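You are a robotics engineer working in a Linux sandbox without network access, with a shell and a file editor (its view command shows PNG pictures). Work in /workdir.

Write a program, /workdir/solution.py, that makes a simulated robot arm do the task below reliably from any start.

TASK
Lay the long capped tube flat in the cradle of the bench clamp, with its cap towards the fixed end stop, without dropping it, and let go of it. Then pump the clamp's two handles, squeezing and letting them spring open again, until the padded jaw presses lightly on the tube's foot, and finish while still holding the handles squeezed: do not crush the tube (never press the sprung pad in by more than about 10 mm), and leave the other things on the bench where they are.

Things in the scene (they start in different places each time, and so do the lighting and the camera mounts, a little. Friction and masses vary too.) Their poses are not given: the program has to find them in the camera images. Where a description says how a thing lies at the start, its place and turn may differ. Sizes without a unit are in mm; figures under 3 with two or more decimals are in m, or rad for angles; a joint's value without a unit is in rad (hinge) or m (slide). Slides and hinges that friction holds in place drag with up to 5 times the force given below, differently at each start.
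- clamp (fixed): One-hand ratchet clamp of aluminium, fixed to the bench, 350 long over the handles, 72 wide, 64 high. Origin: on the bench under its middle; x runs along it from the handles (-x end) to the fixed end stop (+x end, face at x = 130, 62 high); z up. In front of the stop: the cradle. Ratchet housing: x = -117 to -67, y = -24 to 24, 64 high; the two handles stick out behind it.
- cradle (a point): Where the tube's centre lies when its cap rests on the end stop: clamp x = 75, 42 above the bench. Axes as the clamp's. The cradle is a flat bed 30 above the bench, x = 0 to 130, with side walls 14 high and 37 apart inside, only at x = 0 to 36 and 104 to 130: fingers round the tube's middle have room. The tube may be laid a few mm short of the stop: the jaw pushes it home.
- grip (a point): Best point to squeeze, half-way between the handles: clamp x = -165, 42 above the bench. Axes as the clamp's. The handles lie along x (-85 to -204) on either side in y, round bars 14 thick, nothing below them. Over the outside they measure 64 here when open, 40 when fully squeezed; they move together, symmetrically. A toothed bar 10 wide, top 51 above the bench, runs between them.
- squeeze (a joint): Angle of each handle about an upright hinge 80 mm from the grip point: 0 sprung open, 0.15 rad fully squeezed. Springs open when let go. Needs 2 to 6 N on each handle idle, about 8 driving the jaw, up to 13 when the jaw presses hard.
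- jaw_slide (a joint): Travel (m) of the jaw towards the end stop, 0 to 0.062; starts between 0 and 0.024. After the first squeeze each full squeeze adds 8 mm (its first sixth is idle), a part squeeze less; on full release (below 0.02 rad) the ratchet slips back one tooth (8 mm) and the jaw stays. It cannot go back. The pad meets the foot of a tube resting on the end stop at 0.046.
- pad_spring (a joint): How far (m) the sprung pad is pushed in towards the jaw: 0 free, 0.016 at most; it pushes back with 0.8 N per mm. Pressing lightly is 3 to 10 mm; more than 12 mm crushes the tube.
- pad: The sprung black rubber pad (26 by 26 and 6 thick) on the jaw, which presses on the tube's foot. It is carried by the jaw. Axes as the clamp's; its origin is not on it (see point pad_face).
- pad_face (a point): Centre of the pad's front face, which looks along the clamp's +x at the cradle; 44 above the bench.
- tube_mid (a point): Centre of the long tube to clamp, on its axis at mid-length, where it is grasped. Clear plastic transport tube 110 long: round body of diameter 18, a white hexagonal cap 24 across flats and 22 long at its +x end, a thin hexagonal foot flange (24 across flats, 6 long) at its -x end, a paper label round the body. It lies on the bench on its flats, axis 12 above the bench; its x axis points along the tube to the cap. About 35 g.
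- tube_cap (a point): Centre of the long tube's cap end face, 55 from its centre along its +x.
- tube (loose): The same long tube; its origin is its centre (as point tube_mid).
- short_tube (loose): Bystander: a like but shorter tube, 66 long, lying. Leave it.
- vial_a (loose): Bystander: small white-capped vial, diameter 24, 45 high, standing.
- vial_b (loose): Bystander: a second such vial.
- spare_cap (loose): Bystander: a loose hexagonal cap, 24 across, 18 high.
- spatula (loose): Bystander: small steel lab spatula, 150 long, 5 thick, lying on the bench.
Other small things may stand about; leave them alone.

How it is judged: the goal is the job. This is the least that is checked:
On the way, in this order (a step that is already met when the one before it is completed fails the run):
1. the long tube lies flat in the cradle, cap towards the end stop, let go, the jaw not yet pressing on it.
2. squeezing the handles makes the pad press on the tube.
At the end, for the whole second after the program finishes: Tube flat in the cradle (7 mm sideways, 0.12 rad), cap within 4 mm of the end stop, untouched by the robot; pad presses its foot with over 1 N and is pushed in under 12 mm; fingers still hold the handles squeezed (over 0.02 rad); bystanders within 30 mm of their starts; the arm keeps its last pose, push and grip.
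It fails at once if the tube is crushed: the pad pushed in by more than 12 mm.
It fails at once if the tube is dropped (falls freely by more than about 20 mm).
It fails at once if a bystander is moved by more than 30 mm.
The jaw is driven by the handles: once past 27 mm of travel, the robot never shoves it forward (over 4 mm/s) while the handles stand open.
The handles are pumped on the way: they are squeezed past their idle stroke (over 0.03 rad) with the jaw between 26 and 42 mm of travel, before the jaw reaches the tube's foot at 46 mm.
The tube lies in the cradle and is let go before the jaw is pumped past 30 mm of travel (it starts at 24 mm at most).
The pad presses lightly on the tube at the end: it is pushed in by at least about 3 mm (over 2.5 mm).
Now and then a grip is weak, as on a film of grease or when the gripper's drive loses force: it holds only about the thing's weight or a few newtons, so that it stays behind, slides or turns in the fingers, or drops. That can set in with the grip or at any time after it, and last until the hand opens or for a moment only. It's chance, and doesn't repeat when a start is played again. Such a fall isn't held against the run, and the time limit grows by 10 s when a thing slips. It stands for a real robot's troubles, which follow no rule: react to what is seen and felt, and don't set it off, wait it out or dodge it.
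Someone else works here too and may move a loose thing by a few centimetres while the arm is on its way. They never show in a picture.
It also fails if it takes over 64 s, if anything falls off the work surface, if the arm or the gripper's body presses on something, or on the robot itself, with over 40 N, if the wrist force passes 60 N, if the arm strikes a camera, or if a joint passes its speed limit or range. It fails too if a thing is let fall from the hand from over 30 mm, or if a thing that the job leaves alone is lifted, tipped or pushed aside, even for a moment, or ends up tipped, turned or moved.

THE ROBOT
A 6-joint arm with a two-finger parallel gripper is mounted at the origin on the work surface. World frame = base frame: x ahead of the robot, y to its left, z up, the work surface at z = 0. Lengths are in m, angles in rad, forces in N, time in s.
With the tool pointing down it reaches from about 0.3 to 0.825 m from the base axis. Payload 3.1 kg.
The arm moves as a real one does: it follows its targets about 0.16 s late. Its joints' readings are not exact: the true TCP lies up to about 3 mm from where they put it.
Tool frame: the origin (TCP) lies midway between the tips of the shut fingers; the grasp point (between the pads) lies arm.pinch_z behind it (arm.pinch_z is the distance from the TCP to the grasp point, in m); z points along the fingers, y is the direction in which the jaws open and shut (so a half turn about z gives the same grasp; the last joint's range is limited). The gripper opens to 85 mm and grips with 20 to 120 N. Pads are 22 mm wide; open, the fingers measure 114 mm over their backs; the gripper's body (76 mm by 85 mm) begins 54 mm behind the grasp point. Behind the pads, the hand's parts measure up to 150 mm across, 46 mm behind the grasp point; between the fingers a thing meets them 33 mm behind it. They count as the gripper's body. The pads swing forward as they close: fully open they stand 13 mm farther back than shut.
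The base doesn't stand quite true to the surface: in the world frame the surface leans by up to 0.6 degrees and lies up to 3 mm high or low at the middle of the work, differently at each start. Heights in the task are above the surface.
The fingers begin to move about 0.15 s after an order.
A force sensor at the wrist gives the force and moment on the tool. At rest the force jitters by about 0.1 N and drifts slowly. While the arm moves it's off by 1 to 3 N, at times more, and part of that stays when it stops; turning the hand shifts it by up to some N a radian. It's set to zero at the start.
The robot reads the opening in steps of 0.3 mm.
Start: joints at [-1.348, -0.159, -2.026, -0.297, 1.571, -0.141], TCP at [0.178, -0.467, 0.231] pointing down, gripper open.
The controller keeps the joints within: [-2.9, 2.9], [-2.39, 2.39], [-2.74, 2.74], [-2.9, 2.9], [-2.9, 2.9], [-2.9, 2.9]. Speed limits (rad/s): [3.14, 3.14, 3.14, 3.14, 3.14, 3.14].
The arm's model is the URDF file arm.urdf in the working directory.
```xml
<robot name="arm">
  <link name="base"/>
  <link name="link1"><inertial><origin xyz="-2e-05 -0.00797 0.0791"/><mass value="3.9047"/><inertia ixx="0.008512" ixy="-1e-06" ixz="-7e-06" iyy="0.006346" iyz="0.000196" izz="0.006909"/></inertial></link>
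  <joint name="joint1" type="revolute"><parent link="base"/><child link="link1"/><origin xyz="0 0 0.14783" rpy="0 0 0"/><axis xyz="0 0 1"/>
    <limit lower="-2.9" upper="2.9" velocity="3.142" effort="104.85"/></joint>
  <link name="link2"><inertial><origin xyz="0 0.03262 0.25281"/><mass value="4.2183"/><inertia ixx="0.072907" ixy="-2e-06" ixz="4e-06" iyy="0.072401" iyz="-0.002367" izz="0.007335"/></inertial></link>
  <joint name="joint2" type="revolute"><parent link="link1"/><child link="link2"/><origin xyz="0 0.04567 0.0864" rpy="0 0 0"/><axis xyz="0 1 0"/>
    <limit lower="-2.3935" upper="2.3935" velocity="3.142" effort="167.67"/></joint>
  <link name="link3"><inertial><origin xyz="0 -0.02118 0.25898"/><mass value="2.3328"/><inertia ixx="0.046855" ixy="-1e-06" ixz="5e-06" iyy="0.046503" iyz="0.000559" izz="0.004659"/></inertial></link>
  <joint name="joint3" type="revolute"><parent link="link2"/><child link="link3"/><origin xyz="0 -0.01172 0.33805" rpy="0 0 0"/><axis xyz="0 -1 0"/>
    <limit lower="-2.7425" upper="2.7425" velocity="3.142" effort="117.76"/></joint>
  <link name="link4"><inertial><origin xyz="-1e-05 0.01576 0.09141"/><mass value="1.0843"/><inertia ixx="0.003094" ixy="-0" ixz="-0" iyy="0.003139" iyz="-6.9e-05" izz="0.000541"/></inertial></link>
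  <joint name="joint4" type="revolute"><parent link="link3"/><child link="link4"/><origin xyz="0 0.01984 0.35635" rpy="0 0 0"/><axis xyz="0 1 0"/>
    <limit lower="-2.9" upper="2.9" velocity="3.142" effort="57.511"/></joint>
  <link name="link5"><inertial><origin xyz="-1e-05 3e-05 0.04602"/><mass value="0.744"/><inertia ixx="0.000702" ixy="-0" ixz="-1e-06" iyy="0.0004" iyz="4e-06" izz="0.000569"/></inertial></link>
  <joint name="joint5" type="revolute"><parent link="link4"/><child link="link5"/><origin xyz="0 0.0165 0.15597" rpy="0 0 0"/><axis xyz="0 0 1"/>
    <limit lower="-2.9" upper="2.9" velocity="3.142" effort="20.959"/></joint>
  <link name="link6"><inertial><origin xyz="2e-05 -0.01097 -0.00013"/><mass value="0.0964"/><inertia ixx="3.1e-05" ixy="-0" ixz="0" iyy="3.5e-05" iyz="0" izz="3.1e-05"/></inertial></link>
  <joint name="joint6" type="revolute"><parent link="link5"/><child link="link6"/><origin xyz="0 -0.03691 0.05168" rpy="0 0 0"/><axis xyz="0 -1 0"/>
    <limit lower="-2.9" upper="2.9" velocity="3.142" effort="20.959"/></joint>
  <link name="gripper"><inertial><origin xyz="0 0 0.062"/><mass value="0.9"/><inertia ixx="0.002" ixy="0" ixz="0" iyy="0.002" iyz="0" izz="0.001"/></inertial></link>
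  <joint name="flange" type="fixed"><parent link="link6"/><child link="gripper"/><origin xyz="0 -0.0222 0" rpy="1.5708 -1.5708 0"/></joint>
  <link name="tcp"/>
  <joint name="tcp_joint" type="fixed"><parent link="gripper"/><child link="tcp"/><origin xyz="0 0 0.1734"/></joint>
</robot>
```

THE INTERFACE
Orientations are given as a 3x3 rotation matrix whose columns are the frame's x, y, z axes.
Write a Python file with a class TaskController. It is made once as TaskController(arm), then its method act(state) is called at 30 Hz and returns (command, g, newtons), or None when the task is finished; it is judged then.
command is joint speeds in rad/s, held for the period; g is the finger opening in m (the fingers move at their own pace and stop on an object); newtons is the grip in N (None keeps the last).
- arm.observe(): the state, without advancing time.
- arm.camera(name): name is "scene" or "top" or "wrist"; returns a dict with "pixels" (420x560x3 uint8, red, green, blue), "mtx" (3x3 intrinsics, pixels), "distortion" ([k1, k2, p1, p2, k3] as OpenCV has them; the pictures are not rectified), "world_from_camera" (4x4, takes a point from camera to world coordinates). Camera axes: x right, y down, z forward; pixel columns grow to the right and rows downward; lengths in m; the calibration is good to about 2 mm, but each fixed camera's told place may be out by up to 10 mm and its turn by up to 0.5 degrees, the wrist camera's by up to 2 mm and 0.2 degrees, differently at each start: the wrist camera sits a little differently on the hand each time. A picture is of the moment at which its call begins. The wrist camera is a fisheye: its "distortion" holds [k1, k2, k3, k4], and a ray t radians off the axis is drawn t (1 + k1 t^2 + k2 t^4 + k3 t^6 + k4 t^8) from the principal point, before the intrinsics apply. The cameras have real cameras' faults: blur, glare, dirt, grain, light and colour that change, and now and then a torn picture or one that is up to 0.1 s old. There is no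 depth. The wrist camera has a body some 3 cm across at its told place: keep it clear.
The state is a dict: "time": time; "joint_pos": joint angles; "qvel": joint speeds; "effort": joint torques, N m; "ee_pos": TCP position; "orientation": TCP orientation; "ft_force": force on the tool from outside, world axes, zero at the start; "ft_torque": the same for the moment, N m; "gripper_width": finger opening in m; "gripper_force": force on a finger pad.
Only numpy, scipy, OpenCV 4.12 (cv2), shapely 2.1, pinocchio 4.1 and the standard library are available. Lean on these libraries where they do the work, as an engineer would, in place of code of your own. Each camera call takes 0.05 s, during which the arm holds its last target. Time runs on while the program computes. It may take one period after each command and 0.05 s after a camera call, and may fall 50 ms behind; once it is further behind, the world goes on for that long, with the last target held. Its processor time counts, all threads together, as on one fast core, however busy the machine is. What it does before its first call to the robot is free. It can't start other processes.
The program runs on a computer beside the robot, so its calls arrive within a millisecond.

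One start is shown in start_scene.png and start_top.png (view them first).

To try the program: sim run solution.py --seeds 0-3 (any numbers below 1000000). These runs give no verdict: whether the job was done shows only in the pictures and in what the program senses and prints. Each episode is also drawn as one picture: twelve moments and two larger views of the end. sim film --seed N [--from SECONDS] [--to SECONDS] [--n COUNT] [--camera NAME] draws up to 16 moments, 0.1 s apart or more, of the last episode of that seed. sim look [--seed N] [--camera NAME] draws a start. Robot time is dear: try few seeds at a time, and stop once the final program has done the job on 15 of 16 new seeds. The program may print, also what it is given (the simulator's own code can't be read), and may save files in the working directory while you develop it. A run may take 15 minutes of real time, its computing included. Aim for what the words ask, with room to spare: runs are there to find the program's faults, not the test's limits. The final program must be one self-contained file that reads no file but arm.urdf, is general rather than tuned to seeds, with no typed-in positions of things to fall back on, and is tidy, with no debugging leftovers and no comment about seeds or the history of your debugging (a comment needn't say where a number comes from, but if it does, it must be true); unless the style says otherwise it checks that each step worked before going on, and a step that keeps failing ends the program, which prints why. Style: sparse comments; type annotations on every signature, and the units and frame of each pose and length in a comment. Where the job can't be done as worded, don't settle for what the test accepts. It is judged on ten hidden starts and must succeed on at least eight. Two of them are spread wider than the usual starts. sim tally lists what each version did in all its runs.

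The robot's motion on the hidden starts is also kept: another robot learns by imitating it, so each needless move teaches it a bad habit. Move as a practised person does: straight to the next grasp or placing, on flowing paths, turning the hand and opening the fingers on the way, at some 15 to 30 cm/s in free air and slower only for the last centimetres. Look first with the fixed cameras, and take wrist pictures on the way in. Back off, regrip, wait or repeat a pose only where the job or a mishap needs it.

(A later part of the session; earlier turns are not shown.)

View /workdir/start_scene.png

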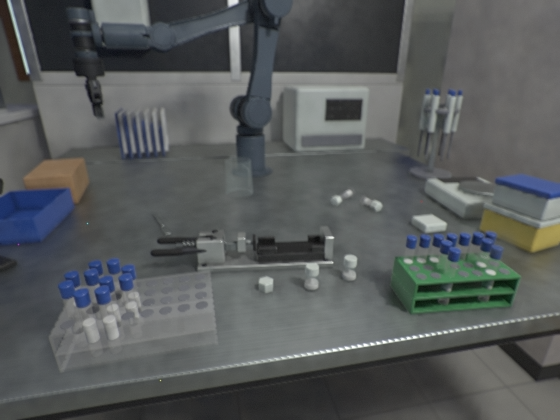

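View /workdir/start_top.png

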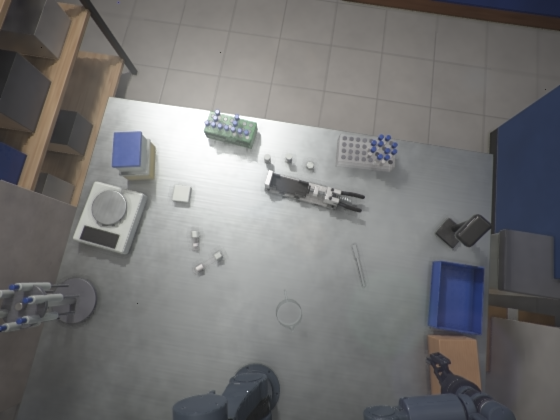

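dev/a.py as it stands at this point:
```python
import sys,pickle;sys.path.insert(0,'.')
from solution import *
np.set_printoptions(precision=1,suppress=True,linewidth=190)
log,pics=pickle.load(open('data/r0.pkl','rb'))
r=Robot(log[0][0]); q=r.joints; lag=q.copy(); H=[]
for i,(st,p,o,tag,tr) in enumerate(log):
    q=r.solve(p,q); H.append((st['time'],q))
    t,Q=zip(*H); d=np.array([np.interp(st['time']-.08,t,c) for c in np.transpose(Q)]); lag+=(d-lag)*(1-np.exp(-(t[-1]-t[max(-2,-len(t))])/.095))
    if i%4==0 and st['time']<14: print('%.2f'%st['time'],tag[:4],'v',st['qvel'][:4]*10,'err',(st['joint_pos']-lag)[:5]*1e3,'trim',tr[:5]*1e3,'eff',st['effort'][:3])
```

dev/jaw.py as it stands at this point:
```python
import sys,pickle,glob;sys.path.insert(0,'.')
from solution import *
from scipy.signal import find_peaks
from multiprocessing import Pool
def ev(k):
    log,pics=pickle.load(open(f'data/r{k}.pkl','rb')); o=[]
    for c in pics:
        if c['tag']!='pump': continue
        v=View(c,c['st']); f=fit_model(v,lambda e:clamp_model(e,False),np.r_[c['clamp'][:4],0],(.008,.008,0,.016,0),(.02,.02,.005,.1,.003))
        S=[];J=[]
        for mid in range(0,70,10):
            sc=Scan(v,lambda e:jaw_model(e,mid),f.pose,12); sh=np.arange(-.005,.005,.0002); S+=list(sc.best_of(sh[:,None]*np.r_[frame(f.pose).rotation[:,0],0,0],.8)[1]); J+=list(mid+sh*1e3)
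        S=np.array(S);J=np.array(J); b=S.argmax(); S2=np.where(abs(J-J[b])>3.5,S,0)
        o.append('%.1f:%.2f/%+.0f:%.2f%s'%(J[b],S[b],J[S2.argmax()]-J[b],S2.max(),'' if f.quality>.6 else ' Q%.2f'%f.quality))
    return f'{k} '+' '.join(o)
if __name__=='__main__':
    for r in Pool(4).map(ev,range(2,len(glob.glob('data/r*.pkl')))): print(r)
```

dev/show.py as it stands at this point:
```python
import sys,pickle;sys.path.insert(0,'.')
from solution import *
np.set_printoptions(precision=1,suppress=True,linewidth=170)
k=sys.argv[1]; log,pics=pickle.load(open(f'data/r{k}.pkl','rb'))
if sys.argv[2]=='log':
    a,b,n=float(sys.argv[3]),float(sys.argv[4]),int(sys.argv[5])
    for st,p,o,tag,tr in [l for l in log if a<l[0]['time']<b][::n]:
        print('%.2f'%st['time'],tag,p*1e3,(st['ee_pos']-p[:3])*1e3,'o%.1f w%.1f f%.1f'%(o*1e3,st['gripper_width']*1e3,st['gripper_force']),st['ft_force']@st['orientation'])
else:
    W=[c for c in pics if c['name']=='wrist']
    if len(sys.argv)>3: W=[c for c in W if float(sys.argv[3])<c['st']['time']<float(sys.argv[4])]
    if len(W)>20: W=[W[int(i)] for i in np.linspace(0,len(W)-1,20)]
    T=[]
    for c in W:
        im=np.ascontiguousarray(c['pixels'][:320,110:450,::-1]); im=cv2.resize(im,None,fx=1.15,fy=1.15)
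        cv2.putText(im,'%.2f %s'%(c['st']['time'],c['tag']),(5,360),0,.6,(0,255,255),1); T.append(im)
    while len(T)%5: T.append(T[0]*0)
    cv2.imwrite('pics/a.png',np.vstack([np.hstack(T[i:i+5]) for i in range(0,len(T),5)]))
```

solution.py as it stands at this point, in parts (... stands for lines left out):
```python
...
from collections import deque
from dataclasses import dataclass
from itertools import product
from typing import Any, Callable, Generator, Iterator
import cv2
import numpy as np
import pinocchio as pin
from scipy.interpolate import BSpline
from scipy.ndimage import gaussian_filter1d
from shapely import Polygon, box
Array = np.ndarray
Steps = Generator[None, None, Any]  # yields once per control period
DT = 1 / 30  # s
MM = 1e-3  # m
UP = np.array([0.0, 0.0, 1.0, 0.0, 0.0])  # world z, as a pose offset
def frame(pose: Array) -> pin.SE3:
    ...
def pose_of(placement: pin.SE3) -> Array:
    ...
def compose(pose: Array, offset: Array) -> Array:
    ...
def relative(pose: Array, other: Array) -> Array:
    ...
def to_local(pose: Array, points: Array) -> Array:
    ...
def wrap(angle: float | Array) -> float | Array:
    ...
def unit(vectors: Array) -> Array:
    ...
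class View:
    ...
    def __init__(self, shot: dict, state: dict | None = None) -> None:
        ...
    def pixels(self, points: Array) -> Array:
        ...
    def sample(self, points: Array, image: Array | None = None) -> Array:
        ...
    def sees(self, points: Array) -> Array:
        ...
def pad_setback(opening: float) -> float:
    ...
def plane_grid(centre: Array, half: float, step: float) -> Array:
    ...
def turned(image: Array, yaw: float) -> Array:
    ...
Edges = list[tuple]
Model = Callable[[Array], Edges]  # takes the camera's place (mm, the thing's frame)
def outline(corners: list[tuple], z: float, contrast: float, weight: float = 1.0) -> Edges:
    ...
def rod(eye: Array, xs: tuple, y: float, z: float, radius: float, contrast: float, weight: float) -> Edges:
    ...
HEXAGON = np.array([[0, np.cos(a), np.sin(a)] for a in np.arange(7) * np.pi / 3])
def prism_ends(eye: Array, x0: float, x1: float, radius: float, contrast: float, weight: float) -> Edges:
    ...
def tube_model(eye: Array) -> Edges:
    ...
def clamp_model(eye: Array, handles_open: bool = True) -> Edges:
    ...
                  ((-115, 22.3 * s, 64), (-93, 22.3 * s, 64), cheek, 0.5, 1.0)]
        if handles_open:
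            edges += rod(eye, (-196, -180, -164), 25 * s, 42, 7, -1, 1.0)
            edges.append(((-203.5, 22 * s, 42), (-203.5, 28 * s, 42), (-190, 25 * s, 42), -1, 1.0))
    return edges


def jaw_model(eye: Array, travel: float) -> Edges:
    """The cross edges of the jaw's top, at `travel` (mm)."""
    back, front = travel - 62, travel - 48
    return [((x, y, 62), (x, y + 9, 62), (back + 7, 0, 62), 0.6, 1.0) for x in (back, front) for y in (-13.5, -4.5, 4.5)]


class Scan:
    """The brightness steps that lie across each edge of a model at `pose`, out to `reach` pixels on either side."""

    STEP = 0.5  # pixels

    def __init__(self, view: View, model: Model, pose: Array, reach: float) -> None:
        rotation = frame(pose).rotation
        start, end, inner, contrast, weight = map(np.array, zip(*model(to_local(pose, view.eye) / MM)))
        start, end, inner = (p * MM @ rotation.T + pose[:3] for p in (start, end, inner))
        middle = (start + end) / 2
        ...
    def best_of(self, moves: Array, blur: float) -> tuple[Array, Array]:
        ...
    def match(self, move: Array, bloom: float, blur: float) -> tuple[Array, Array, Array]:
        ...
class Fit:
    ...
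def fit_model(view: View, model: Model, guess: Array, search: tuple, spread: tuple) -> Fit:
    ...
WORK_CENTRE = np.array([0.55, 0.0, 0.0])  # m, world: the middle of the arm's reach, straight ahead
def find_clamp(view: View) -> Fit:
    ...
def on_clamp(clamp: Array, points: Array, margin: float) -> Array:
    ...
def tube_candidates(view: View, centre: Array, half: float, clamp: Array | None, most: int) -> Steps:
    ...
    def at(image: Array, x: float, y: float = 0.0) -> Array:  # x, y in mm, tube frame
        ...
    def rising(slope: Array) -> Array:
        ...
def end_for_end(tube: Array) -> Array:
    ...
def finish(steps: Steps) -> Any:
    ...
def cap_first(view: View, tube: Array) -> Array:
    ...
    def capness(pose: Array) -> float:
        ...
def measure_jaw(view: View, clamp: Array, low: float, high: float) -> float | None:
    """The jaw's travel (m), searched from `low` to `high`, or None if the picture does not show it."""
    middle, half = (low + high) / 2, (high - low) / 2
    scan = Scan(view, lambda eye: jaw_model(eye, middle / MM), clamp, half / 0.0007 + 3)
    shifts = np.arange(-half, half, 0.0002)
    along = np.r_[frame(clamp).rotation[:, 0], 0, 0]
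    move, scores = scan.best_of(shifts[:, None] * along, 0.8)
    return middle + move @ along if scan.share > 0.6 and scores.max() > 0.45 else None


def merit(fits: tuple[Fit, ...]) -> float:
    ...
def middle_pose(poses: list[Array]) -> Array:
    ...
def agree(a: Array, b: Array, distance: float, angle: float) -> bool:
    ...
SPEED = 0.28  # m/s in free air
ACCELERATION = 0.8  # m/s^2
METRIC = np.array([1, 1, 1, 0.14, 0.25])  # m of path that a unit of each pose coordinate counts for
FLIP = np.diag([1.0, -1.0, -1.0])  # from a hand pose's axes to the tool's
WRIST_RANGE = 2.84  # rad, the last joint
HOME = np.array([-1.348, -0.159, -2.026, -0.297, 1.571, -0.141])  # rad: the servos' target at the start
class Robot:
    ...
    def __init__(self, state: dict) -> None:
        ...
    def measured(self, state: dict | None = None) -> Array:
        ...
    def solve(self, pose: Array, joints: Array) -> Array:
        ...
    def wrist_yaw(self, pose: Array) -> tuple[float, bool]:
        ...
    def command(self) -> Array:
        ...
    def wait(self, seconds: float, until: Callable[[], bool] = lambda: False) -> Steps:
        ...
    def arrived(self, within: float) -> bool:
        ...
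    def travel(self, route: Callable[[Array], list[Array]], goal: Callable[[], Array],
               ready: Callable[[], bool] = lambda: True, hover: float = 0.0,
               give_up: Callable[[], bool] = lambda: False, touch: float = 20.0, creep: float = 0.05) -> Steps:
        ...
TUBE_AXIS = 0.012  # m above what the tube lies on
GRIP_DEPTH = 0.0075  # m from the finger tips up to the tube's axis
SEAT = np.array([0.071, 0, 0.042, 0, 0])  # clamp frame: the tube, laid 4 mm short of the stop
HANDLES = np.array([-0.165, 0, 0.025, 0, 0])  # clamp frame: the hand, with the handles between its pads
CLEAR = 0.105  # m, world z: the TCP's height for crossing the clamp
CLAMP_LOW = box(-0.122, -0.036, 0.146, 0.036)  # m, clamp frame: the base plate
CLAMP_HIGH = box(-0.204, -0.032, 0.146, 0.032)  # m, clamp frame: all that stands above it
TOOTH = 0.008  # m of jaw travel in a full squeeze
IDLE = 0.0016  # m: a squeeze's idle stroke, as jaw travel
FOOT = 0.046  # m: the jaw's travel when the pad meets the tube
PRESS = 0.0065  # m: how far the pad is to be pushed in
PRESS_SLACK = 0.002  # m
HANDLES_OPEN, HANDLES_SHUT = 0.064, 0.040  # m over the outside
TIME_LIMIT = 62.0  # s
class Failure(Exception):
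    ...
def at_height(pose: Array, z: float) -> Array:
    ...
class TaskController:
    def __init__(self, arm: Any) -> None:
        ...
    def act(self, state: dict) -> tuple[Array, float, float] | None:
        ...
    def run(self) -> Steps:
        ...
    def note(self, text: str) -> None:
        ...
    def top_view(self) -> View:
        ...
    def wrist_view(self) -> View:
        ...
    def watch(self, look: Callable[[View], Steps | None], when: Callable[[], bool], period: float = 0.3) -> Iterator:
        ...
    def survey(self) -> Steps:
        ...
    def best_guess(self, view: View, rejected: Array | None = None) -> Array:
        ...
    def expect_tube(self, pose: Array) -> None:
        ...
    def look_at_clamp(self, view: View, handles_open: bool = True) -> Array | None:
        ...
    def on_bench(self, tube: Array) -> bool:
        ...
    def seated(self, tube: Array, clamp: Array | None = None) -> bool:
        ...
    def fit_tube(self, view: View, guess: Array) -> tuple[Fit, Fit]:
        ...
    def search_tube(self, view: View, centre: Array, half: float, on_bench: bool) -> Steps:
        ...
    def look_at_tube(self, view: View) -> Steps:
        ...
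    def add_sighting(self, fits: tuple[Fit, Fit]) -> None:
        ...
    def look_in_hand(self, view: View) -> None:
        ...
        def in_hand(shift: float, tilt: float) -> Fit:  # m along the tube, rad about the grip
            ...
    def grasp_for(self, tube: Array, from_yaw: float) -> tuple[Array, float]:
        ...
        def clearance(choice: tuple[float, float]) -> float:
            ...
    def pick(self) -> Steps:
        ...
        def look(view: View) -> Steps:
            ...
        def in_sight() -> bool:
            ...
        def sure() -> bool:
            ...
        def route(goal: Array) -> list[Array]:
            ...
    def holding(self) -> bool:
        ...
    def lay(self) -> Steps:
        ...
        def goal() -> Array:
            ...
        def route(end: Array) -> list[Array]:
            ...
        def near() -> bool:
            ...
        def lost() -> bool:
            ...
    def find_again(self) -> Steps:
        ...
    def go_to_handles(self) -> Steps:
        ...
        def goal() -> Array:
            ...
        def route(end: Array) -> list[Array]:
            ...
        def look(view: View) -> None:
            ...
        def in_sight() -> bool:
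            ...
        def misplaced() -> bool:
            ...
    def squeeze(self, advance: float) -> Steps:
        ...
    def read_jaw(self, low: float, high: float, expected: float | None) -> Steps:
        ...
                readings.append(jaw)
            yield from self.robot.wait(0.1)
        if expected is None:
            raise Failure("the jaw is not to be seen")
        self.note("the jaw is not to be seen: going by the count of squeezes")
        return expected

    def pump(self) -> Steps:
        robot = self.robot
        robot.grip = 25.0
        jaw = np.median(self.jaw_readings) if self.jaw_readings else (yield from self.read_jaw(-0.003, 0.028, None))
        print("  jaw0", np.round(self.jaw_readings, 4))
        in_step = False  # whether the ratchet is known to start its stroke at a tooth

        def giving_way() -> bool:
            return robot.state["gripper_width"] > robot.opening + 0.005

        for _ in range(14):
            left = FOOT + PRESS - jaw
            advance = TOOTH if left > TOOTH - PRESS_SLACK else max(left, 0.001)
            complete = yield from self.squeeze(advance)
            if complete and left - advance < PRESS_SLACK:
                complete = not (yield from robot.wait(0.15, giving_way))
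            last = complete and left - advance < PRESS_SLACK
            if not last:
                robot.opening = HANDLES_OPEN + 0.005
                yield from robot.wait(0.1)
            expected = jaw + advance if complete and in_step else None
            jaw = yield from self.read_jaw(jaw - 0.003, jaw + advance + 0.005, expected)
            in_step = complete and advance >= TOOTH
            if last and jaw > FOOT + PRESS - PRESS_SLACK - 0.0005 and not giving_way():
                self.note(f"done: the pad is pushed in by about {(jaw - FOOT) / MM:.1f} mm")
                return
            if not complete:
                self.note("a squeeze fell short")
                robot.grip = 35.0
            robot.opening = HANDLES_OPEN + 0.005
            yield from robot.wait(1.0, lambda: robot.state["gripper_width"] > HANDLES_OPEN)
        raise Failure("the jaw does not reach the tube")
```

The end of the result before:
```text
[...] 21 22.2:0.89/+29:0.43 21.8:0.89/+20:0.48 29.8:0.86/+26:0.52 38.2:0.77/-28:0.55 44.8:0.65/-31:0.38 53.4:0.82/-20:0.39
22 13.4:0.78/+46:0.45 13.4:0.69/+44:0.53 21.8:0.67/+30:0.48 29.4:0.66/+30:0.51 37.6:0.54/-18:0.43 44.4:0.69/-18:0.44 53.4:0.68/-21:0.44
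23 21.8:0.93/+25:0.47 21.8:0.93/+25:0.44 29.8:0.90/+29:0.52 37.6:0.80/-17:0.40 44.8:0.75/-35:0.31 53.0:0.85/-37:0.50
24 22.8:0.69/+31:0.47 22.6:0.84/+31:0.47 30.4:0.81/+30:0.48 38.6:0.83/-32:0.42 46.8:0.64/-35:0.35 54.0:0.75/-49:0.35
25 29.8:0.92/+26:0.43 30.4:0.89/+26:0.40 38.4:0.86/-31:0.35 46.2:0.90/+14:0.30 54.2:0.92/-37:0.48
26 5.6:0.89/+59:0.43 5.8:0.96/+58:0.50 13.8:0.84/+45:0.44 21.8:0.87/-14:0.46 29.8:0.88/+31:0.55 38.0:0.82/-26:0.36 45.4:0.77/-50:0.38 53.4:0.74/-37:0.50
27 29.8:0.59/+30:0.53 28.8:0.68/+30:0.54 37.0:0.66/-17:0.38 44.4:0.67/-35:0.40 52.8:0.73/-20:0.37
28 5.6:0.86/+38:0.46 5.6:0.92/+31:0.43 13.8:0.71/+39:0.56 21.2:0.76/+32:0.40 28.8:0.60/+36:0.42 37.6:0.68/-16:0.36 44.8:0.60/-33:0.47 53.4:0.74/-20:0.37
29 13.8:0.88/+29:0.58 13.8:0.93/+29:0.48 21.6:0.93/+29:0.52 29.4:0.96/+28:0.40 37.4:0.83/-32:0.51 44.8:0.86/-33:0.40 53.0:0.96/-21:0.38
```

```bash
cd /workdir; python3 dev/show.py 15 log 11.6 14.3 1 | awk '{printf "%s ",$1; for(i=1;i<=NF;i++) if($i ~ /^[owf][0-9]/) printf "%s ",$i; printf "| "} NR%4==0{print ""}'; cat > dev/jaw2.py <<'E'
import sys,pickle,glob;sys.path.insert(0,'.')
from solution import *
from multiprocessing import Pool
X=np.arange(-200,-15,.5); Z=np.arange(26,66,1.)
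def ev(k):
    log,pics=pickle.load(open(f'data/r{k}.pkl','rb')); o=[]
    for c in pics:
        if c['tag'] not in('pump',): continue
        v=View(c,c['st']); f=fit_model(v,lambda e:clamp_model(e,False),np.r_[c['clamp'][:4],0],(.008,.008,0,.016,0),(.02,.02,.005,.1,.003))
        j=max(((Scan(v,lambda e:jaw_model(e,m),f.pose,4).best_of(np.zeros((1,5)),.8)[1][0],m) for m in 5.6+8*np.arange(7)))[1]
        if j>46 or k==15: continue
        r=[]
        for ys in (np.linspace(-4,4,5),np.r_[-12,-10,-8,8,10,12]):
            x,z=np.meshgrid(X+j,Z); g=np.mean([v.sample(np.stack([x,0*x+y,z],-1)*MM@frame(f.pose).rotation.T+f.pose[:3]) for y in ys],0)
            d=np.gradient(g,axis=1); r.append(d/(abs(d)+.03))
        o.append(r)
    return o
if __name__=='__main__':
    A=np.array(sum(Pool(4).map(ev,range(2,30)),[])); im=[]
    for m in (A.mean(0),abs(A).mean(0)*2-1):
        for a in m:
            t=cv2.cvtColor(cv2.resize(np.clip(128+170*a,0,255).astype(np.uint8),None,fx=5,fy=5,interpolation=0),cv2.COLOR_GRAY2BGR)
            for x in range(-200,-15,10): cv2.putText(t,'|%d'%x,((x+200)*10,12),0,.4,(0,0,255))
            for z in range(30,66,5): cv2.putText(t,'_%d'%z,(0,(z-26)*5),0,.4,(255,0,0))
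            im.append(t)
    cv2.imwrite('pics/a.png',np.vstack(im))
E
OMP_NUM_THREADS=1 python3 dev/jaw2.py
```

View /workdir/pics/a.png

```text
11.63 o37.0 w63.2 f0.0 | 11.67 o37.0 w58.3 f0.0 | 11.70 o37.0 w53.6 f15.6 | 11.73 o37.0 w48.7 f14.7 | 
11.77 o37.0 w43.7 f15.0 | 11.80 o69.0 w38.7 f18.3 | 11.83 o69.0 w38.7 f23.4 | 11.87 o69.0 w38.7 f23.2 | 
11.90 o69.0 w38.7 f23.2 | 11.98 o69.0 w42.0 f0.9 | 12.02 o69.0 w47.0 f0.0 | 12.05 o69.0 w51.6 f0.0 | 
12.08 o69.0 w56.6 f0.0 | 12.12 o69.0 w61.6 f0.0 | 12.15 o37.0 w66.2 f0.0 | 12.18 o37.0 w68.8 f0.0 | 
12.22 o37.0 w68.8 f0.0 | 12.25 o37.0 w68.8 f0.0 | 12.28 o37.0 w68.8 f0.0 | 12.32 o37.0 w67.5 f0.0 | 
12.35 o37.0 w63.2 f0.0 | 12.38 o37.0 w58.3 f0.0 | 12.42 o37.0 w53.6 f15.9 | 12.45 o37.0 w48.7 f13.9 | 
12.48 o37.0 w43.7 f7.9 | 12.52 o69.0 w38.7 f18.8 | 12.55 o69.0 w38.4 f23.7 | 12.58 o69.0 w38.4 f23.6 | 
12.62 o69.0 w38.4 f23.7 | 12.70 o69.0 w42.0 f0.0 | 12.73 o69.0 w46.7 f0.0 | 12.82 o69.0 w58.9 f0.0 | 
12.85 o69.0 w63.9 f0.0 | 12.88 o37.0 w68.2 f0.0 | 12.92 o37.0 w68.8 f0.0 | 12.95 o37.0 w68.8 f0.0 | 
12.98 o37.0 w68.8 f0.0 | 13.02 o37.0 w68.8 f0.0 | 13.05 o37.0 w67.5 f0.0 | 13.08 o37.0 w63.2 f0.0 | 
13.12 o37.0 w58.3 f0.0 | 13.15 o37.0 w53.6 f6.7 | 13.18 o37.0 w48.7 f13.8 | 13.22 o37.0 w43.7 f14.8 | 
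13.25 o69.0 w38.7 f17.3 | 13.28 o69.0 w38.7 f22.0 | 13.32 o69.0 w38.7 f22.1 | 13.35 o69.0 w38.7 f22.1 | 
13.43 o69.0 w42.0 f0.0 | 13.47 o69.0 w47.0 f0.0 | 13.55 o69.0 w59.2 f0.0 | 13.58 o69.0 w63.9 f0.0 | 
13.62 o37.0 w68.2 f0.0 | 13.65 o37.0 w68.8 f0.0 | 13.68 o37.0 w68.8 f0.0 | 13.72 o37.0 w68.8 f0.0 | 
13.75 o37.0 w68.8 f0.0 | 13.78 o37.0 w67.5 f0.0 | 13.82 o37.0 w63.2 f0.0 | 13.85 o37.0 w58.3 f0.0 | 
13.88 o37.0 w53.6 f5.6 | 13.92 o37.0 w48.7 f6.2 | 13.95 o37.0 w43.7 f7.3 | 13.98 o37.0 w38.7 f20.9 | 
14.02 o37.0 w38.4 f23.9 | 14.05 o37.0 w38.4 f23.8 | 14.08 o37.0 w38.4 f23.8 | 14.12 o37.0 w38.4 f23.9 | 
14.15 o37.0 w38.4 f23.8 | 14.23 o37.0 w38.4 f23.9 | 14.27 o69.0 w38.4 f23.9 |
```

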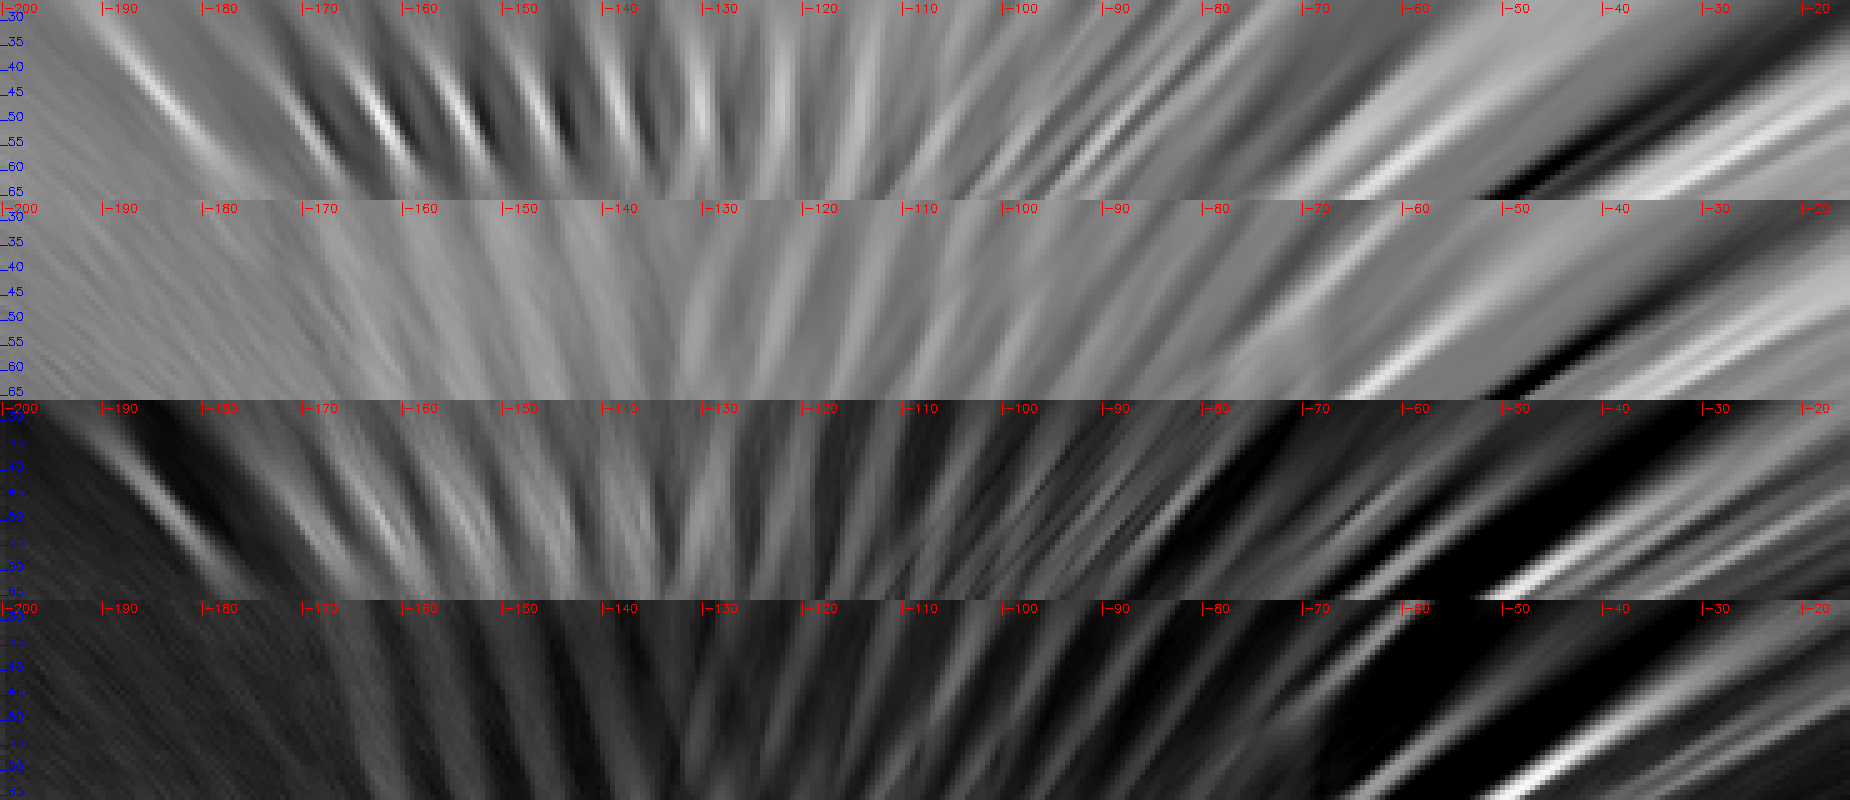

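```bash
cd /workdir; python3 - <<'E'
import pickle,numpy as np
for k in range(0,30):
    log,pics=pickle.load(open(f'data/r{k}.pkl','rb')); L=[l for l in log if l[3]=='pump']
    t=np.array([l[0]['time'] for l in L]); w=np.array([l[0]['gripper_width'] for l in L])*1e3; f=np.array([l[0]['gripper_force'] for l in L])
    o=[];op=[]; state=0; t0=None
    for i in range(1,len(L)):
        if state==0 and f[i]>2 and w[i]<w[i-1]: o.append('%.0f(%.2f)'%(w[i],t[i]-t0 if t0 else 0)); state=1
        if state==1 and w[i]>w[i-1]+1: state=2; t0=t[i]
        if state==2 and 48<w[i]<60 and w[i]>w[i-1]: op.append(f[i])
        if state==2 and w[i]>64: state=0
    print(k,*o,'open f %.1f'%np.mean(op))
E
```

```text
0 60(0.00) 62(0.75) 67(0.72) 62(0.75) open f 0.0
1 65(0.00) 62(0.75) 67(0.72) 67(0.72) 67(0.72) 67(0.72) open f 0.0
2 60(0.00) 59(0.42) 59(0.40) 59(0.40) 59(0.40) open f 0.0
3 60(0.00) 54(0.42) 59(0.40) 54(0.43) 59(0.40) open f 0.0
4 60(0.00) 59(0.38) 59(0.40) 59(0.40) 59(0.40) 59(0.40) 59(0.40) open f 0.0
5 60(0.00) 59(0.42) 59(0.40) 59(0.40) 59(0.40) 59(0.40) open f 0.0
6 60(0.00) 59(0.42) 63(0.37) 59(0.40) open f 0.0
7 65(0.00) 59(0.42) 59(0.40) 59(0.40) open f 0.0
8 60(0.00) 59(0.42) 63(0.37) 63(0.37) 59(0.40) 59(0.40) open f 0.0
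9 60(0.00) 59(0.42) 59(0.40) 59(0.40) 59(0.40) open f 0.0
10 60(0.00) 59(0.42) 59(0.40) 59(0.40) 59(0.40) open f 0.0
11 60(0.00) 59(0.42) 63(0.37) 63(0.37) 59(0.40) 63(0.37) open f 0.0
12 60(0.00) 59(0.42) 63(0.37) 59(0.40) 59(0.40) open f 0.0
13 60(0.00) 59(0.42) 59(0.40) 59(0.40) 59(0.40) 59(0.40) 59(0.40) open f 0.0
14 60(0.00) 59(0.38) 59(0.40) 59(0.40) 59(0.40) 59(0.40) open f 0.0
15 60(0.00) 59(0.42) 54(0.43) 54(0.43) 54(0.45) 54(0.45) 59(0.43) open f 0.0
16 60(0.00) 59(0.42) 59(0.40) 59(0.40) 59(0.40) open f 0.0
17 60(0.00) 59(0.42) 59(0.40) 59(0.40) open f 0.0
18 60(0.00) 59(0.42) 59(0.40) 59(0.40) 59(0.40) 59(0.37) open f 0.0
19 60(0.00) 59(0.42) 63(0.37) 63(0.37) 59(0.40) 63(0.37) open f 0.0
20 65(0.00) 59(0.38) 59(0.40) 59(0.40) 59(0.40) open f 0.0
21 60(0.00) 59(0.42) 63(0.37) 59(0.40) 59(0.40) open f 0.0
22 60(0.00) 59(0.42) 59(0.40) 59(0.40) 59(0.40) 59(0.40) open f 0.0
23 60(0.00) 59(0.42) 59(0.40) 59(0.40) 59(0.40) open f 0.0
24 60(0.00) 59(0.42) 63(0.37) 59(0.40) 59(0.40) open f 0.0
25 65(0.00) 54(0.42) 59(0.40) 59(0.40) open f 0.0
26 60(0.00) 59(0.42) 59(0.40) 59(0.40) 59(0.40) 59(0.40) 59(0.40) open f 0.0
27 60(0.00) 59(0.42) 63(0.37) 59(0.40) open f 0.0
28 65(0.00) 59(0.38) 59(0.40) 59(0.40) 63(0.37) 63(0.37) 59(0.40) open f 0.0
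29 60(0.00) 59(0.42) 59(0.40) 59(0.40) 59(0.40) 59(0.40) open f 0.0
```

```bash
cd /workdir; python3 - <<'E'
exec(open('dev/ed.py').read())
between("def jaw_model","class Scan",'''def jaw_model(eye: Array, travel: float) -> Edges:
    """The cross edges of the jaw and the end of its toothed bar, at `travel` (mm)."""
    back, front, tail = travel - 62, travel - 48, travel - 184
    edges = [((x, y, 62), (x, y + 9, 62), (back + 7, 0, 62), contrast, weight)
             for x, contrast, weight in ((back, 0.6, 1.0), (front, 1, 1.3)) for y in (-13.5, -4.5, 4.5)]
    if eye[0] < back - 20:
        edges += [((back, y, 32), (back, y + 7, 32), (back, y, 62), 0.2, 0.7) for y in (-14, 7)]
    return edges + [((tail, -5, 46), (tail, 5, 46), (tail + 9, 0, 46), 0.2, 1.5)]


''')
rep("scan.share > 0.6 and scores.max() > 0.45","scan.share > 0.6 and scores.max() > 0.42")
between("    def pump(",None,'''    def pump(self) -> Steps:
        robot = self.robot
        robot.grip = 25.0
        if self.jaw_readings:
            jaw = np.median(self.jaw_readings[-3:])
        else:
            jaw = yield from self.read_jaw(-0.003, 0.028, None)
        in_step = False  # whether the next squeeze starts from a freshly caught tooth
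        spring_time = 0.2  # s that the handles get to follow the opened fingers

        def giving_way() -> bool:
            return robot.state["gripper_width"] > robot.opening + 0.005

        for count in range(16):
            left = FOOT + PRESS - jaw
            advance = TOOTH if left > TOOTH - PRESS_SLACK else max(left, 0.001)
            complete = yield from self.squeeze(advance)
            last = complete and left - advance < PRESS_SLACK
            if last and (yield from robot.wait(0.15, giving_way)):
                complete = last = False
            if not last:
                robot.opening = HANDLES_OPEN + (0.005 if complete else 0.014)
                yield from robot.wait(0.1)
            expected = jaw + advance if complete and in_step else None
            window = (jaw - 0.003, jaw + advance + 0.005) if count else (-0.003, 0.036)
            jaw = yield from self.read_jaw(*window, expected)
            if last and jaw > FOOT + PRESS - PRESS_SLACK - 0.0005 and not giving_way():
                self.note(f"done: the pad is pushed in by about {(jaw - FOOT) / MM:.1f} mm")
                return
            in_step = complete and advance >= TOOTH
            if not complete:
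                self.note("the fingers gave way in a squeeze")
                robot.grip = 32.0
            elif expected is not None and jaw < expected - 0.002:
                self.note("the ratchet did not catch")
                spring_time += 0.25
            robot.opening = max(robot.opening, HANDLES_OPEN + 0.005)
            yield from robot.wait(1.0, lambda: robot.state["gripper_width"] > HANDLES_OPEN)
            yield from robot.wait(spring_time)
        raise Failure("the jaw does not reach the tube")
''')
save()
E
OMP_NUM_THREADS=1 python3 dev/jaw.py | awk '{m=9;lo=9;for(i=2;i<=NF;i++){n=split($i,a,/[:\/]/); if(n==4){if(a[2]-a[4]<m)m=a[2]-a[4]; if(a[2]<lo)lo=a[2]}} printf "%s:%.2f/%.2f(%s) ",$1,lo,m,a[1]}'; echo
cat > dev/fault.py <<'E'

_Rec=TaskController
class TaskController(_Rec):
    t0=None
    def act(s,st):
        r=super().act(st)
        if r is None: return r
        if s.t0 is None and s.tag=='lay':
            x,y,z,_,_=relative(s.clamp,s.robot.measured())
            if COND: s.t0=st['time']; print('INJECT',st['time'],x,y,z)
        if s.t0 is not None and st['time']<s.t0+.17: return r[0],.03,r[2]
        return r
E
f(){ (cat solution.py dev/rec.py; sed "s/COND/$1/" dev/fault.py) > dev/try_$3.py; sim run dev/try_$3.py --seeds $2 | grep -v -e "  jaw [0-9]" -e "  held" ; }
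f "z>.06 and abs(y)<.075" 30-32 a; f "z>.09" 33-34 b
```

```text
2:0.84/0.39(53.4) 3:0.75/0.39(53.4) 4:0.63/0.12(53.6) 5:0.71/0.22(53.6) 6:0.55/0.16(53.4) 7:0.67/0.26(53.0) 8:0.69/0.25(54.0) 9:0.87/0.43(53.4) 10:0.77/0.30(54.0) 11:0.59/0.13(53.4) 12:0.65/0.15(54.0) 13:0.79/0.28(53.6) 14:0.62/0.14(53.2) 15:0.66/0.23(52.8) 16:0.54/0.04(53.4) 17:0.64/0.16(53.6) 18:0.82/0.42(54.0) 19:0.60/0.17(53.4) 20:0.69/0.29(53.6) 21:0.75/0.26(53.4) 22:0.56/0.04(53.4) 23:0.75/0.29(53.0) 24:0.57/0.23(54.0) 25:0.81/0.43(54.2) 26:0.76/0.33(53.6) 27:0.68/0.28(53.4) 28:0.56/0.20(53.4) 29:0.82/0.31(53.0) 
seed 30: ran (17.73 s, 0.38 s of it while the program computed)
  peaks (forces smoothed over 0.04 s; joint_speed as a share of its limit): {'wrist_N': 33.62, 'joint_speed': 0.41}
  printed:
      look 3.1 [ 533.9  100.    10.8 2440.    -0. ] 0.77 0.57 1.0
      look 3.38 [ 534.4   99.6    9.5 2448.3    0.1] 0.76 0.55 1.0
      look 3.75 [ 534.7   99.1    8.6 2455.4    0.3] 0.69 0.57 1.0
      look 3.95 [ 535.1   99.5    9.2 2429.3    0.1] 0.72 0.52 0.95
      look 4.32 [ 535.6   99.6    9.  2427.2   -0.4] 0.68 0.54 1.0
      look 4.6 [ 534.2   99.5   11.  2401.5   -0.2] 0.64 0.46 1.0
      grasp done [-0.2  0.3  7.7 -0.9 -0.4] 0.016219 39.53568935394287 [-0.4 -0.7  0.3]
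    INJECT 6.2833 0.0302843543745841 0.06650374610108722 0.12034761180471007
      lay gave up [ 50.4  13.8 119.1  76.6   4.9]
      6.6 s: the tube slipped from the fingers
      again [ 670.   149.7   37.8 1779.6   13.2] 0.77 0.63 0.96
      look 7.32 [ 669.8  148.5   35.  1789.5   48.7] 0.76 0.61 0.96
      look 7.6 [ 670.   148.2   33.7 1790.6   63.1] 0.77 0.63 0.98
      look 7.88 [ 670.2  147.7   33.3 1791.5   87.1] 0.75 0.64 1.0
      grasp touched [-3.6  0.5  3.8 -4.6  0.4] 0.016550000000000002 37.91311897337437 [1.6 0.5 9.4]
      lay done [71.   0.2 43.7  0.6  0.5]
      seat [ 71.1  -0.3  32.  -18.4  84.5] 0.8 0.54 1.0
      seat [75.  -0.1 31.8 -3.6 65. ] 0.78 0.55 1.0
      seat [73.4 -1.3 44.1 -6.3 42. ] 0.76 0.55 1.0
     16.4 s: done: the pad is pushed in by about 7.4 mm
    rec 30 clamp [ 674.   98.   -3. 1611.    0.]
seed 31: ran (27.61 s, 0.54 s of it while the program computed)
  peaks (forces smoothed over 0.04 s; joint_speed as a share of its limit): {'wrist_N': 25.23, 'joint_speed': 0.64}; upsets: ['tube was moved 18 mm at 2.4 s']
  printed:
      look 2.34 [ 467.7  -27.    11.3 3027.8   -0. ] 0.83 0.52 1.0
      look 2.62 [ 468.6   -7.7   10.  3024.4   -0.1] 0.85 0.55 1.0
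      look 2.83 [ 468.5   -8.3    9.9 3024.3   -0.1] 0.89 0.56 1.0
      look 3.11 [ 468.6   -9.4    9.8 3034.1   -0.1] 0.73 0.52 1.0
      look 3.48 [ 468.2  -10.7   10.1 3074.4   -0.2] 0.58 0.43 1.0
      look 3.76 [ 469.    -9.    11.1 3006.6    0.2] 0.57 0.4 1.0
      grasp done [   -0.1     0.1     7.7 -3138.2    -0.5] 0.016550000000000002 39.050379395484924 [-1.8 -0.4  0.7]
    INJECT 5.4917 0.07149162468545461 0.07177003590085218 0.12020909920119004
      lay gave up [ 61.9  16.4 121.2 178.9  -1.9]
      5.9 s: the tube slipped from the fingers
      again [  599.   -130.4    40.  -1489.1   -29.6] 0.5 0.45 1.0
      again [  578.9   -64.8    57.9 -1429.7   -81.4] 0.49 0.44 0.84
      again [ 616.7 -168.9   49.9 1584.8  -84.8] 0.62 0.48 1.0
      look 10.46 [ 598.2 -216.9   42.2 1485.8   22.7] 0.58 0.44 0.82
      look 10.74 [ 621.8 -169.7   42.1 1489.9  -60.5] 0.48 0.54 0.95
      look 11.19 [ 622.6 -164.4   54.1 1509.4  -30.8] 0.55 0.58 0.99
      look 11.51 [ 621.8 -164.5   53.5 1500.1  -30.9] 0.56 0.56 0.95
      look 11.82 [ 621.8 -166.4   49.1 1501.4   -5.8] 0.53 0.56 0.95
      look 12.14 [ 621.7 -166.1   49.7 1499.9  -39.1] 0.53 0.56 0.95
     12.1 s: no grasp: gave up
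      again [  620.1  -195.1    46.9 -1546.2   -49.5] 0.58 0.55 0.84
      again [  620.4  -192.8    51.1 -1541.3    -0.2] 0.59 0.52 0.79
      again [ 515.7  -39.    10.3 1609.6    0.1] 0.71 0.5 1.0
      look 15.47 [ 514.5  -38.     9.1 1629.    -0.1] 0.67 0.5 1.0
      look 15.76 [ 515.   -37.7    7.6 1632.5   -0.2] 0.7 0.47 1.0
      look 16.04 [ 515.   -37.6    7.3 1626.1   -0.4] 0.67 0.54 1.0
      look 16.32 [ 515.8  -38.2    7.6 1636.8    0.1] 0.66 0.46 1.0
      look 16.61 [ 515.7  -37.1   12.4 1674.4   -0.3] 0.56 0.5 1.0
      look 16.89 [ 517.1  -36.9   12.3 1621.8    0. ] 0.62 0.48 0.97
      grasp done [ 0.1 -0.2  9.3 -0.6 -0.2] 0.016219 39.442532658576965 [-1.7 -0.8 -0.2]
      lay done [70.8  0.2 43.2  0.1  0.3]
      seat [69.2 -0.6 37.  20.3 70.6] 0.69 0.53 1.0
     26.3 s: done: the pad is pushed in by about 8.1 mm
    rec 31 clamp [ 605.  -92.   -1. 1560.   -0.]
seed 32: ran (39.12 s, 0.37 s of it while the program computed)
  peaks (forces smoothed over 0.04 s; joint_speed as a share of its limit): {'wrist_N': 30.03, 'joint_speed': 0.67}
  printed:
      look 3.5 [ 530.9  166.4    6.5 1333.1    0.3] 0.5 0.6 1.0
      look 3.78 [ 530.2  166.7    5.6 1370.4    0. ] 0.53 0.58 1.0
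      look 4.23 [  520.2   200.1    13.7 -1844.      0. ] 0.39 0.33 0.88
      look 4.55 [  534.2   190.7    11.  -1855.9    -0.1] 0.36 0.43 1.0
      look 4.87 [  520.1   201.4    11.9 -1835.4     0.6] 0.4 0.35 0.91
      look 5.18 [ 554.   175.9   13.8 1567.8   -0.2] 0.34 0.42 0.96
      5.2 s: no grasp: gave up
      again [ 532.5  165.8    4.2 1292.8    0.2] 0.61 0.6 1.0
      again [ 530.4  166.4    5.7 1359.9   -0. ] 0.55 0.6 1.0
      again [  534.7   177.9    11.5 -1863.7    -0.1] 0.74 0.6 1.0
      look 8.12 [  534.7   178.1    11.1 -1860.8    -0.3] 0.65 0.58 1.0
      look 8.4 [  534.    178.2     9.6 -1890.6    -0.3] 0.65 0.56 1.0
      look 8.68 [  534.1   178.3    11.6 -1967.4    -0.1] 0.62 0.57 1.0
      look 8.97 [  533.3   178.2    13.4 -1932.2     0. ] 0.56 0.5 1.0
      look 9.25 [ 529.9  166.6    6.2 1351.7   -0.2] 0.55 0.47 0.86
      look 9.53 [  533.4   176.5    16.  -1868.3    -0.6] 0.59 0.54 0.97
      look 9.98 [  533.5   176.7    16.4 -1866.1    -0.7] 0.61 0.49 0.97
      look 10.3 [  533.6   176.8    15.7 -1869.2    -0.7] 0.6 0.43 0.97
      look 10.62 [  533.4   176.3    16.4 -1867.4    -0.7] 0.6 0.47 0.96
      look 10.93 [  533.4   176.7    15.4 -1873.6    -0.2] 0.63 0.44 0.96
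      grasp done [-0.2 -0.2  7.7 -2.9 -0.3] 0.016550000000000002 38.57611835002899 [-0.3  0.5 -0.2]
    INJECT 12.9667 0.16124045516877042 0.07399676132391197 0.12012579650170241
      lay gave up [  131.8    53.1   129.3 -1579.1     0.6]
     13.3 s: the tube slipped from the fingers
      again [ 548.9   60.9    6.6 1961.8    0.1] 0.68 0.87 0.6
      look 14.63 [  540.8    72.8    10.  -1188.6     0.6] 0.64 0.54 0.97
      look 14.92 [  544.5    72.      9.9 -1165.8     0.7] 0.53 0.51 1.0
      look 15.2 [  545.9    72.2    12.1 -1080.3     0.7] 0.51 0.44 1.0
      look 15.48 [  544.6    70.5    14.  -1123.3    -0.2] 0.49 0.45 0.97
      look 15.93 [  544.7    72.3     9.7 -1109.2     1.1] 0.57 0.43 0.97
      look 16.25 [  544.9    72.5     9.6 -1104.6     1.8] 0.54 0.48 0.97
      look 16.57 [  544.8    72.7     9.3 -1105.8     1.7] 0.58 0.48 0.97
      look 16.88 [  544.7    72.7     9.3 -1106.6     1.8] 0.56 0.49 0.97
     16.9 s: no grasp: gave up
      again [  545.     71.8    12.2 -1151.2    -0.4] 0.55 0.51 1.0
      again [ 668.5  -45.4   45.1 -650.9   -7.9] 0.49 0.52 1.0
      again [ 798.3   49.2   11.2 1454.4    0.2] 0.64 0.66 1.0
      look 20.68 [  799.3    62.9     9.8 -1584.8    -0.3] 0.62 0.66 1.0
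      look 20.97 [ 792.8   51.    10.  1589.9   -0.1] 0.5 0.56 1.0
      look 21.25 [ 790.6   51.8   11.5 1631.2   -0.3] 0.41 0.52 1.0
      look 21.7 [  781.     60.9    15.2 -1205.      0.1] 0.49 0.42 1.0
      look 22.02 [ 802.2   53.7    8.1 1503.4    0.2] 0.53 0.47 1.0
      look 22.33 [ 801.9   54.8    9.6 1507.2   -0.2] 0.46 0.55 1.0
      look 22.65 [ 802.4   55.3    9.9 1519.6   -0.2] 0.48 0.51 1.0
     22.6 s: no grasp: gave up
      again [  635.2   -80.1    47.  -2121.9    25.3] 0.45 0.43 1.0
      again [ 664.2  -83.4   33.1 1669.7   58. ] 0.47 0.44 1.0
      again [  541.7    71.3     9.2 -1140.3     0.1] 0.81 0.66 1.0
      look 26.2 [  541.9    71.5     8.8 -1143.1     0.4] 0.76 0.54 1.0
      look 26.48 [  543.     71.8     9.1 -1136.8     0.9] 0.74 0.52 0.95
      look 27.05 [  544.5    72.1     8.7 -1109.9     0.9] 0.63 0.47 0.64
      look 27.33 [  545.5    72.6    10.1 -1095.7     1.4] 0.48 0.5 1.0
      look 27.62 [  544.5    72.4     9.9 -1111.8     1.8] 0.53 0.5 0.97
      grasp done [ 0.1 -0.1  7.8 -0.4  0.4] 0.016550000000000002 39.31946039199829 [-0.6 -0.3  0.8]
      lay done [70.8  0.3 43.1  0.5  0.1]
      seat [67.7  0.2 35.2  7.8 67.8] 0.74 0.53 1.0
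     37.8 s: done: the pad is pushed in by about 7.6 mm
    rec 32 clamp [ 628.  -40.    1. 1501.   -0.]
seed 30 drawn, picture: /workdir/pics/film_84_30.png
seed 31 drawn, picture: /workdir/pics/film_84_31.png
seed 32 drawn, picture: /workdir/pics/film_84_32.png
3 run
seed 33: stopped at 11.10 s: the force at the wrist passed 60 N (11.1 s, 0.47 s of it while the program computed)
  peaks (forces smoothed over 0.04 s; joint_speed as a share of its limit): {'wrist_N': 60.09, 'joint_speed': 0.27}; upsets: ['tube was moved 18 mm at 3.4 s']
  printed:
      look 3.06 [ 521.4  152.    11.6 1319.2   -0.1] 0.7 0.58 1.0
      look 3.34 [ 521.7  152.1   10.8 1305.5   -0.1] 0.71 0.57 1.0
      look 3.71 [ 539.8  154.8    9.2 1296.2    0. ] 0.75 0.56 1.0
      look 3.91 [ 539.5  154.3   10.3 1296.5    0.2] 0.74 0.52 1.0
      look 4.22 [ 539.3  153.8   10.4 1298.3    0.3] 0.72 0.49 1.0
      look 4.51 [ 539.6  153.5   10.4 1301.     0.2] 0.78 0.46 0.97
      grasp done [ 0.2 -0.1  7.8 -0.9 -0.1] 0.016219 39.49327111244202 [-0.7 -0.8  0.3]
    INJECT 5.8583 0.058751897640313494 0.11728687252830305 0.09137108282907468
      lay gave up [ 57.9  53.  129.3 -83.3   0.8]
      6.2 s: the tube slipped from the fingers
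      again [ 613.9  143.6    8.1 1489.6   -0.2] 0.73 0.57 1.0
      look 6.94 [ 614.   143.6    8.1 1491.7   -0. ] 0.75 0.58 1.0
      look 7.22 [ 613.9  143.5    7.6 1491.3    0.1] 0.73 0.58 1.0
      look 7.59 [ 614.1  143.6    9.2 1491.7    0.5] 0.67 0.58 0.99
      look 7.79 [ 614.3  143.4    9.2 1491.7    0.1] 0.7 0.54 0.82
      8.0 s: no grasp: touched
      again [ 614.3  143.7    8.7 1493.7    0.1] 0.75 0.59 1.0
      look 9.32 [ 614.4  143.6    8.3 1493.4    0.1] 0.75 0.58 1.0
      look 9.61 [ 613.8  143.7    7.8 1487.4    0.1] 0.71 0.57 1.0
      look 9.89 [ 614.2  143.6    8.9 1494.3    0.5] 0.71 0.61 0.91
      look 10.18 [ 614.6  142.1    6.8 1489.2    0.1] 0.75 0.56 0.8
      look 10.46 [ 614.1  143.5    8.6 1489.2    0.4] 0.71 0.52 0.99
      look 10.82 [ 614.   143.2    7.4 1489.7   -0.3] 0.66 0.49 0.95
     10.9 s: no grasp: touched
seed 34: ran (18.89 s, 0.51 s of it while the program computed)
  peaks (forces smoothed over 0.04 s; joint_speed as a share of its limit): {'wrist_N': 30.04, 'joint_speed': 0.58}
  printed:
      look 3.54 [  454.    216.7    11.  -1277.1     0. ] 0.59 0.69 1.0
      look 3.74 [ 460.2  207.3    7.  1908.     0.1] 0.53 0.77 1.0
      look 4.03 [  451.8   216.2    10.1 -1216.5     0.3] 0.76 0.52 1.0
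      look 4.31 [  451.6   216.4    10.1 -1220.6    -0. ] 0.78 0.54 1.0
      grasp done [-0.1 -0.3  7.5 -0.1  0.1] 0.016219 39.411492347717285 [-0.3 -0.4  0.7]
    INJECT 5.7917 0.06866414233398747 0.15622834707658673 0.09006694006720369
      lay gave up [   66.3   123.3   129.  -2145.4     1. ]
      6.2 s: the tube slipped from the fingers
      again [ 478.   208.1    6.5 -448.3    0.3] 0.81 0.64 0.7
      look 6.67 [ 478.2  207.8    8.8 -442.7    0.7] 0.82 0.65 0.79
      look 6.96 [ 478.3  208.2    8.3 -450.1    0.6] 0.8 0.51 1.0
      look 7.24 [ 478.2  208.3    9.5 -447.3    0.8] 0.82 0.48 1.0
      grasp done [-0.1  0.   7.7 -0.2  1. ] 0.016550000000000002 39.265594482421875 [-0.8 -0.8  0.6]
      lay done [71.9  0.1 43.7  1.6 -0.6]
      seat [72.4 -0.1 43.8  4.3 -3.5] 0.89 0.51 1.0
     17.5 s: done: the pad is pushed in by about 8.1 mm
    rec 33 clamp [ 614.  154.   -4. 1637.   -0.]
seed 33 drawn, picture: /workdir/pics/film_86_33.png
seed 34 drawn, picture: /workdir/pics/film_86_34.png
2 run
```

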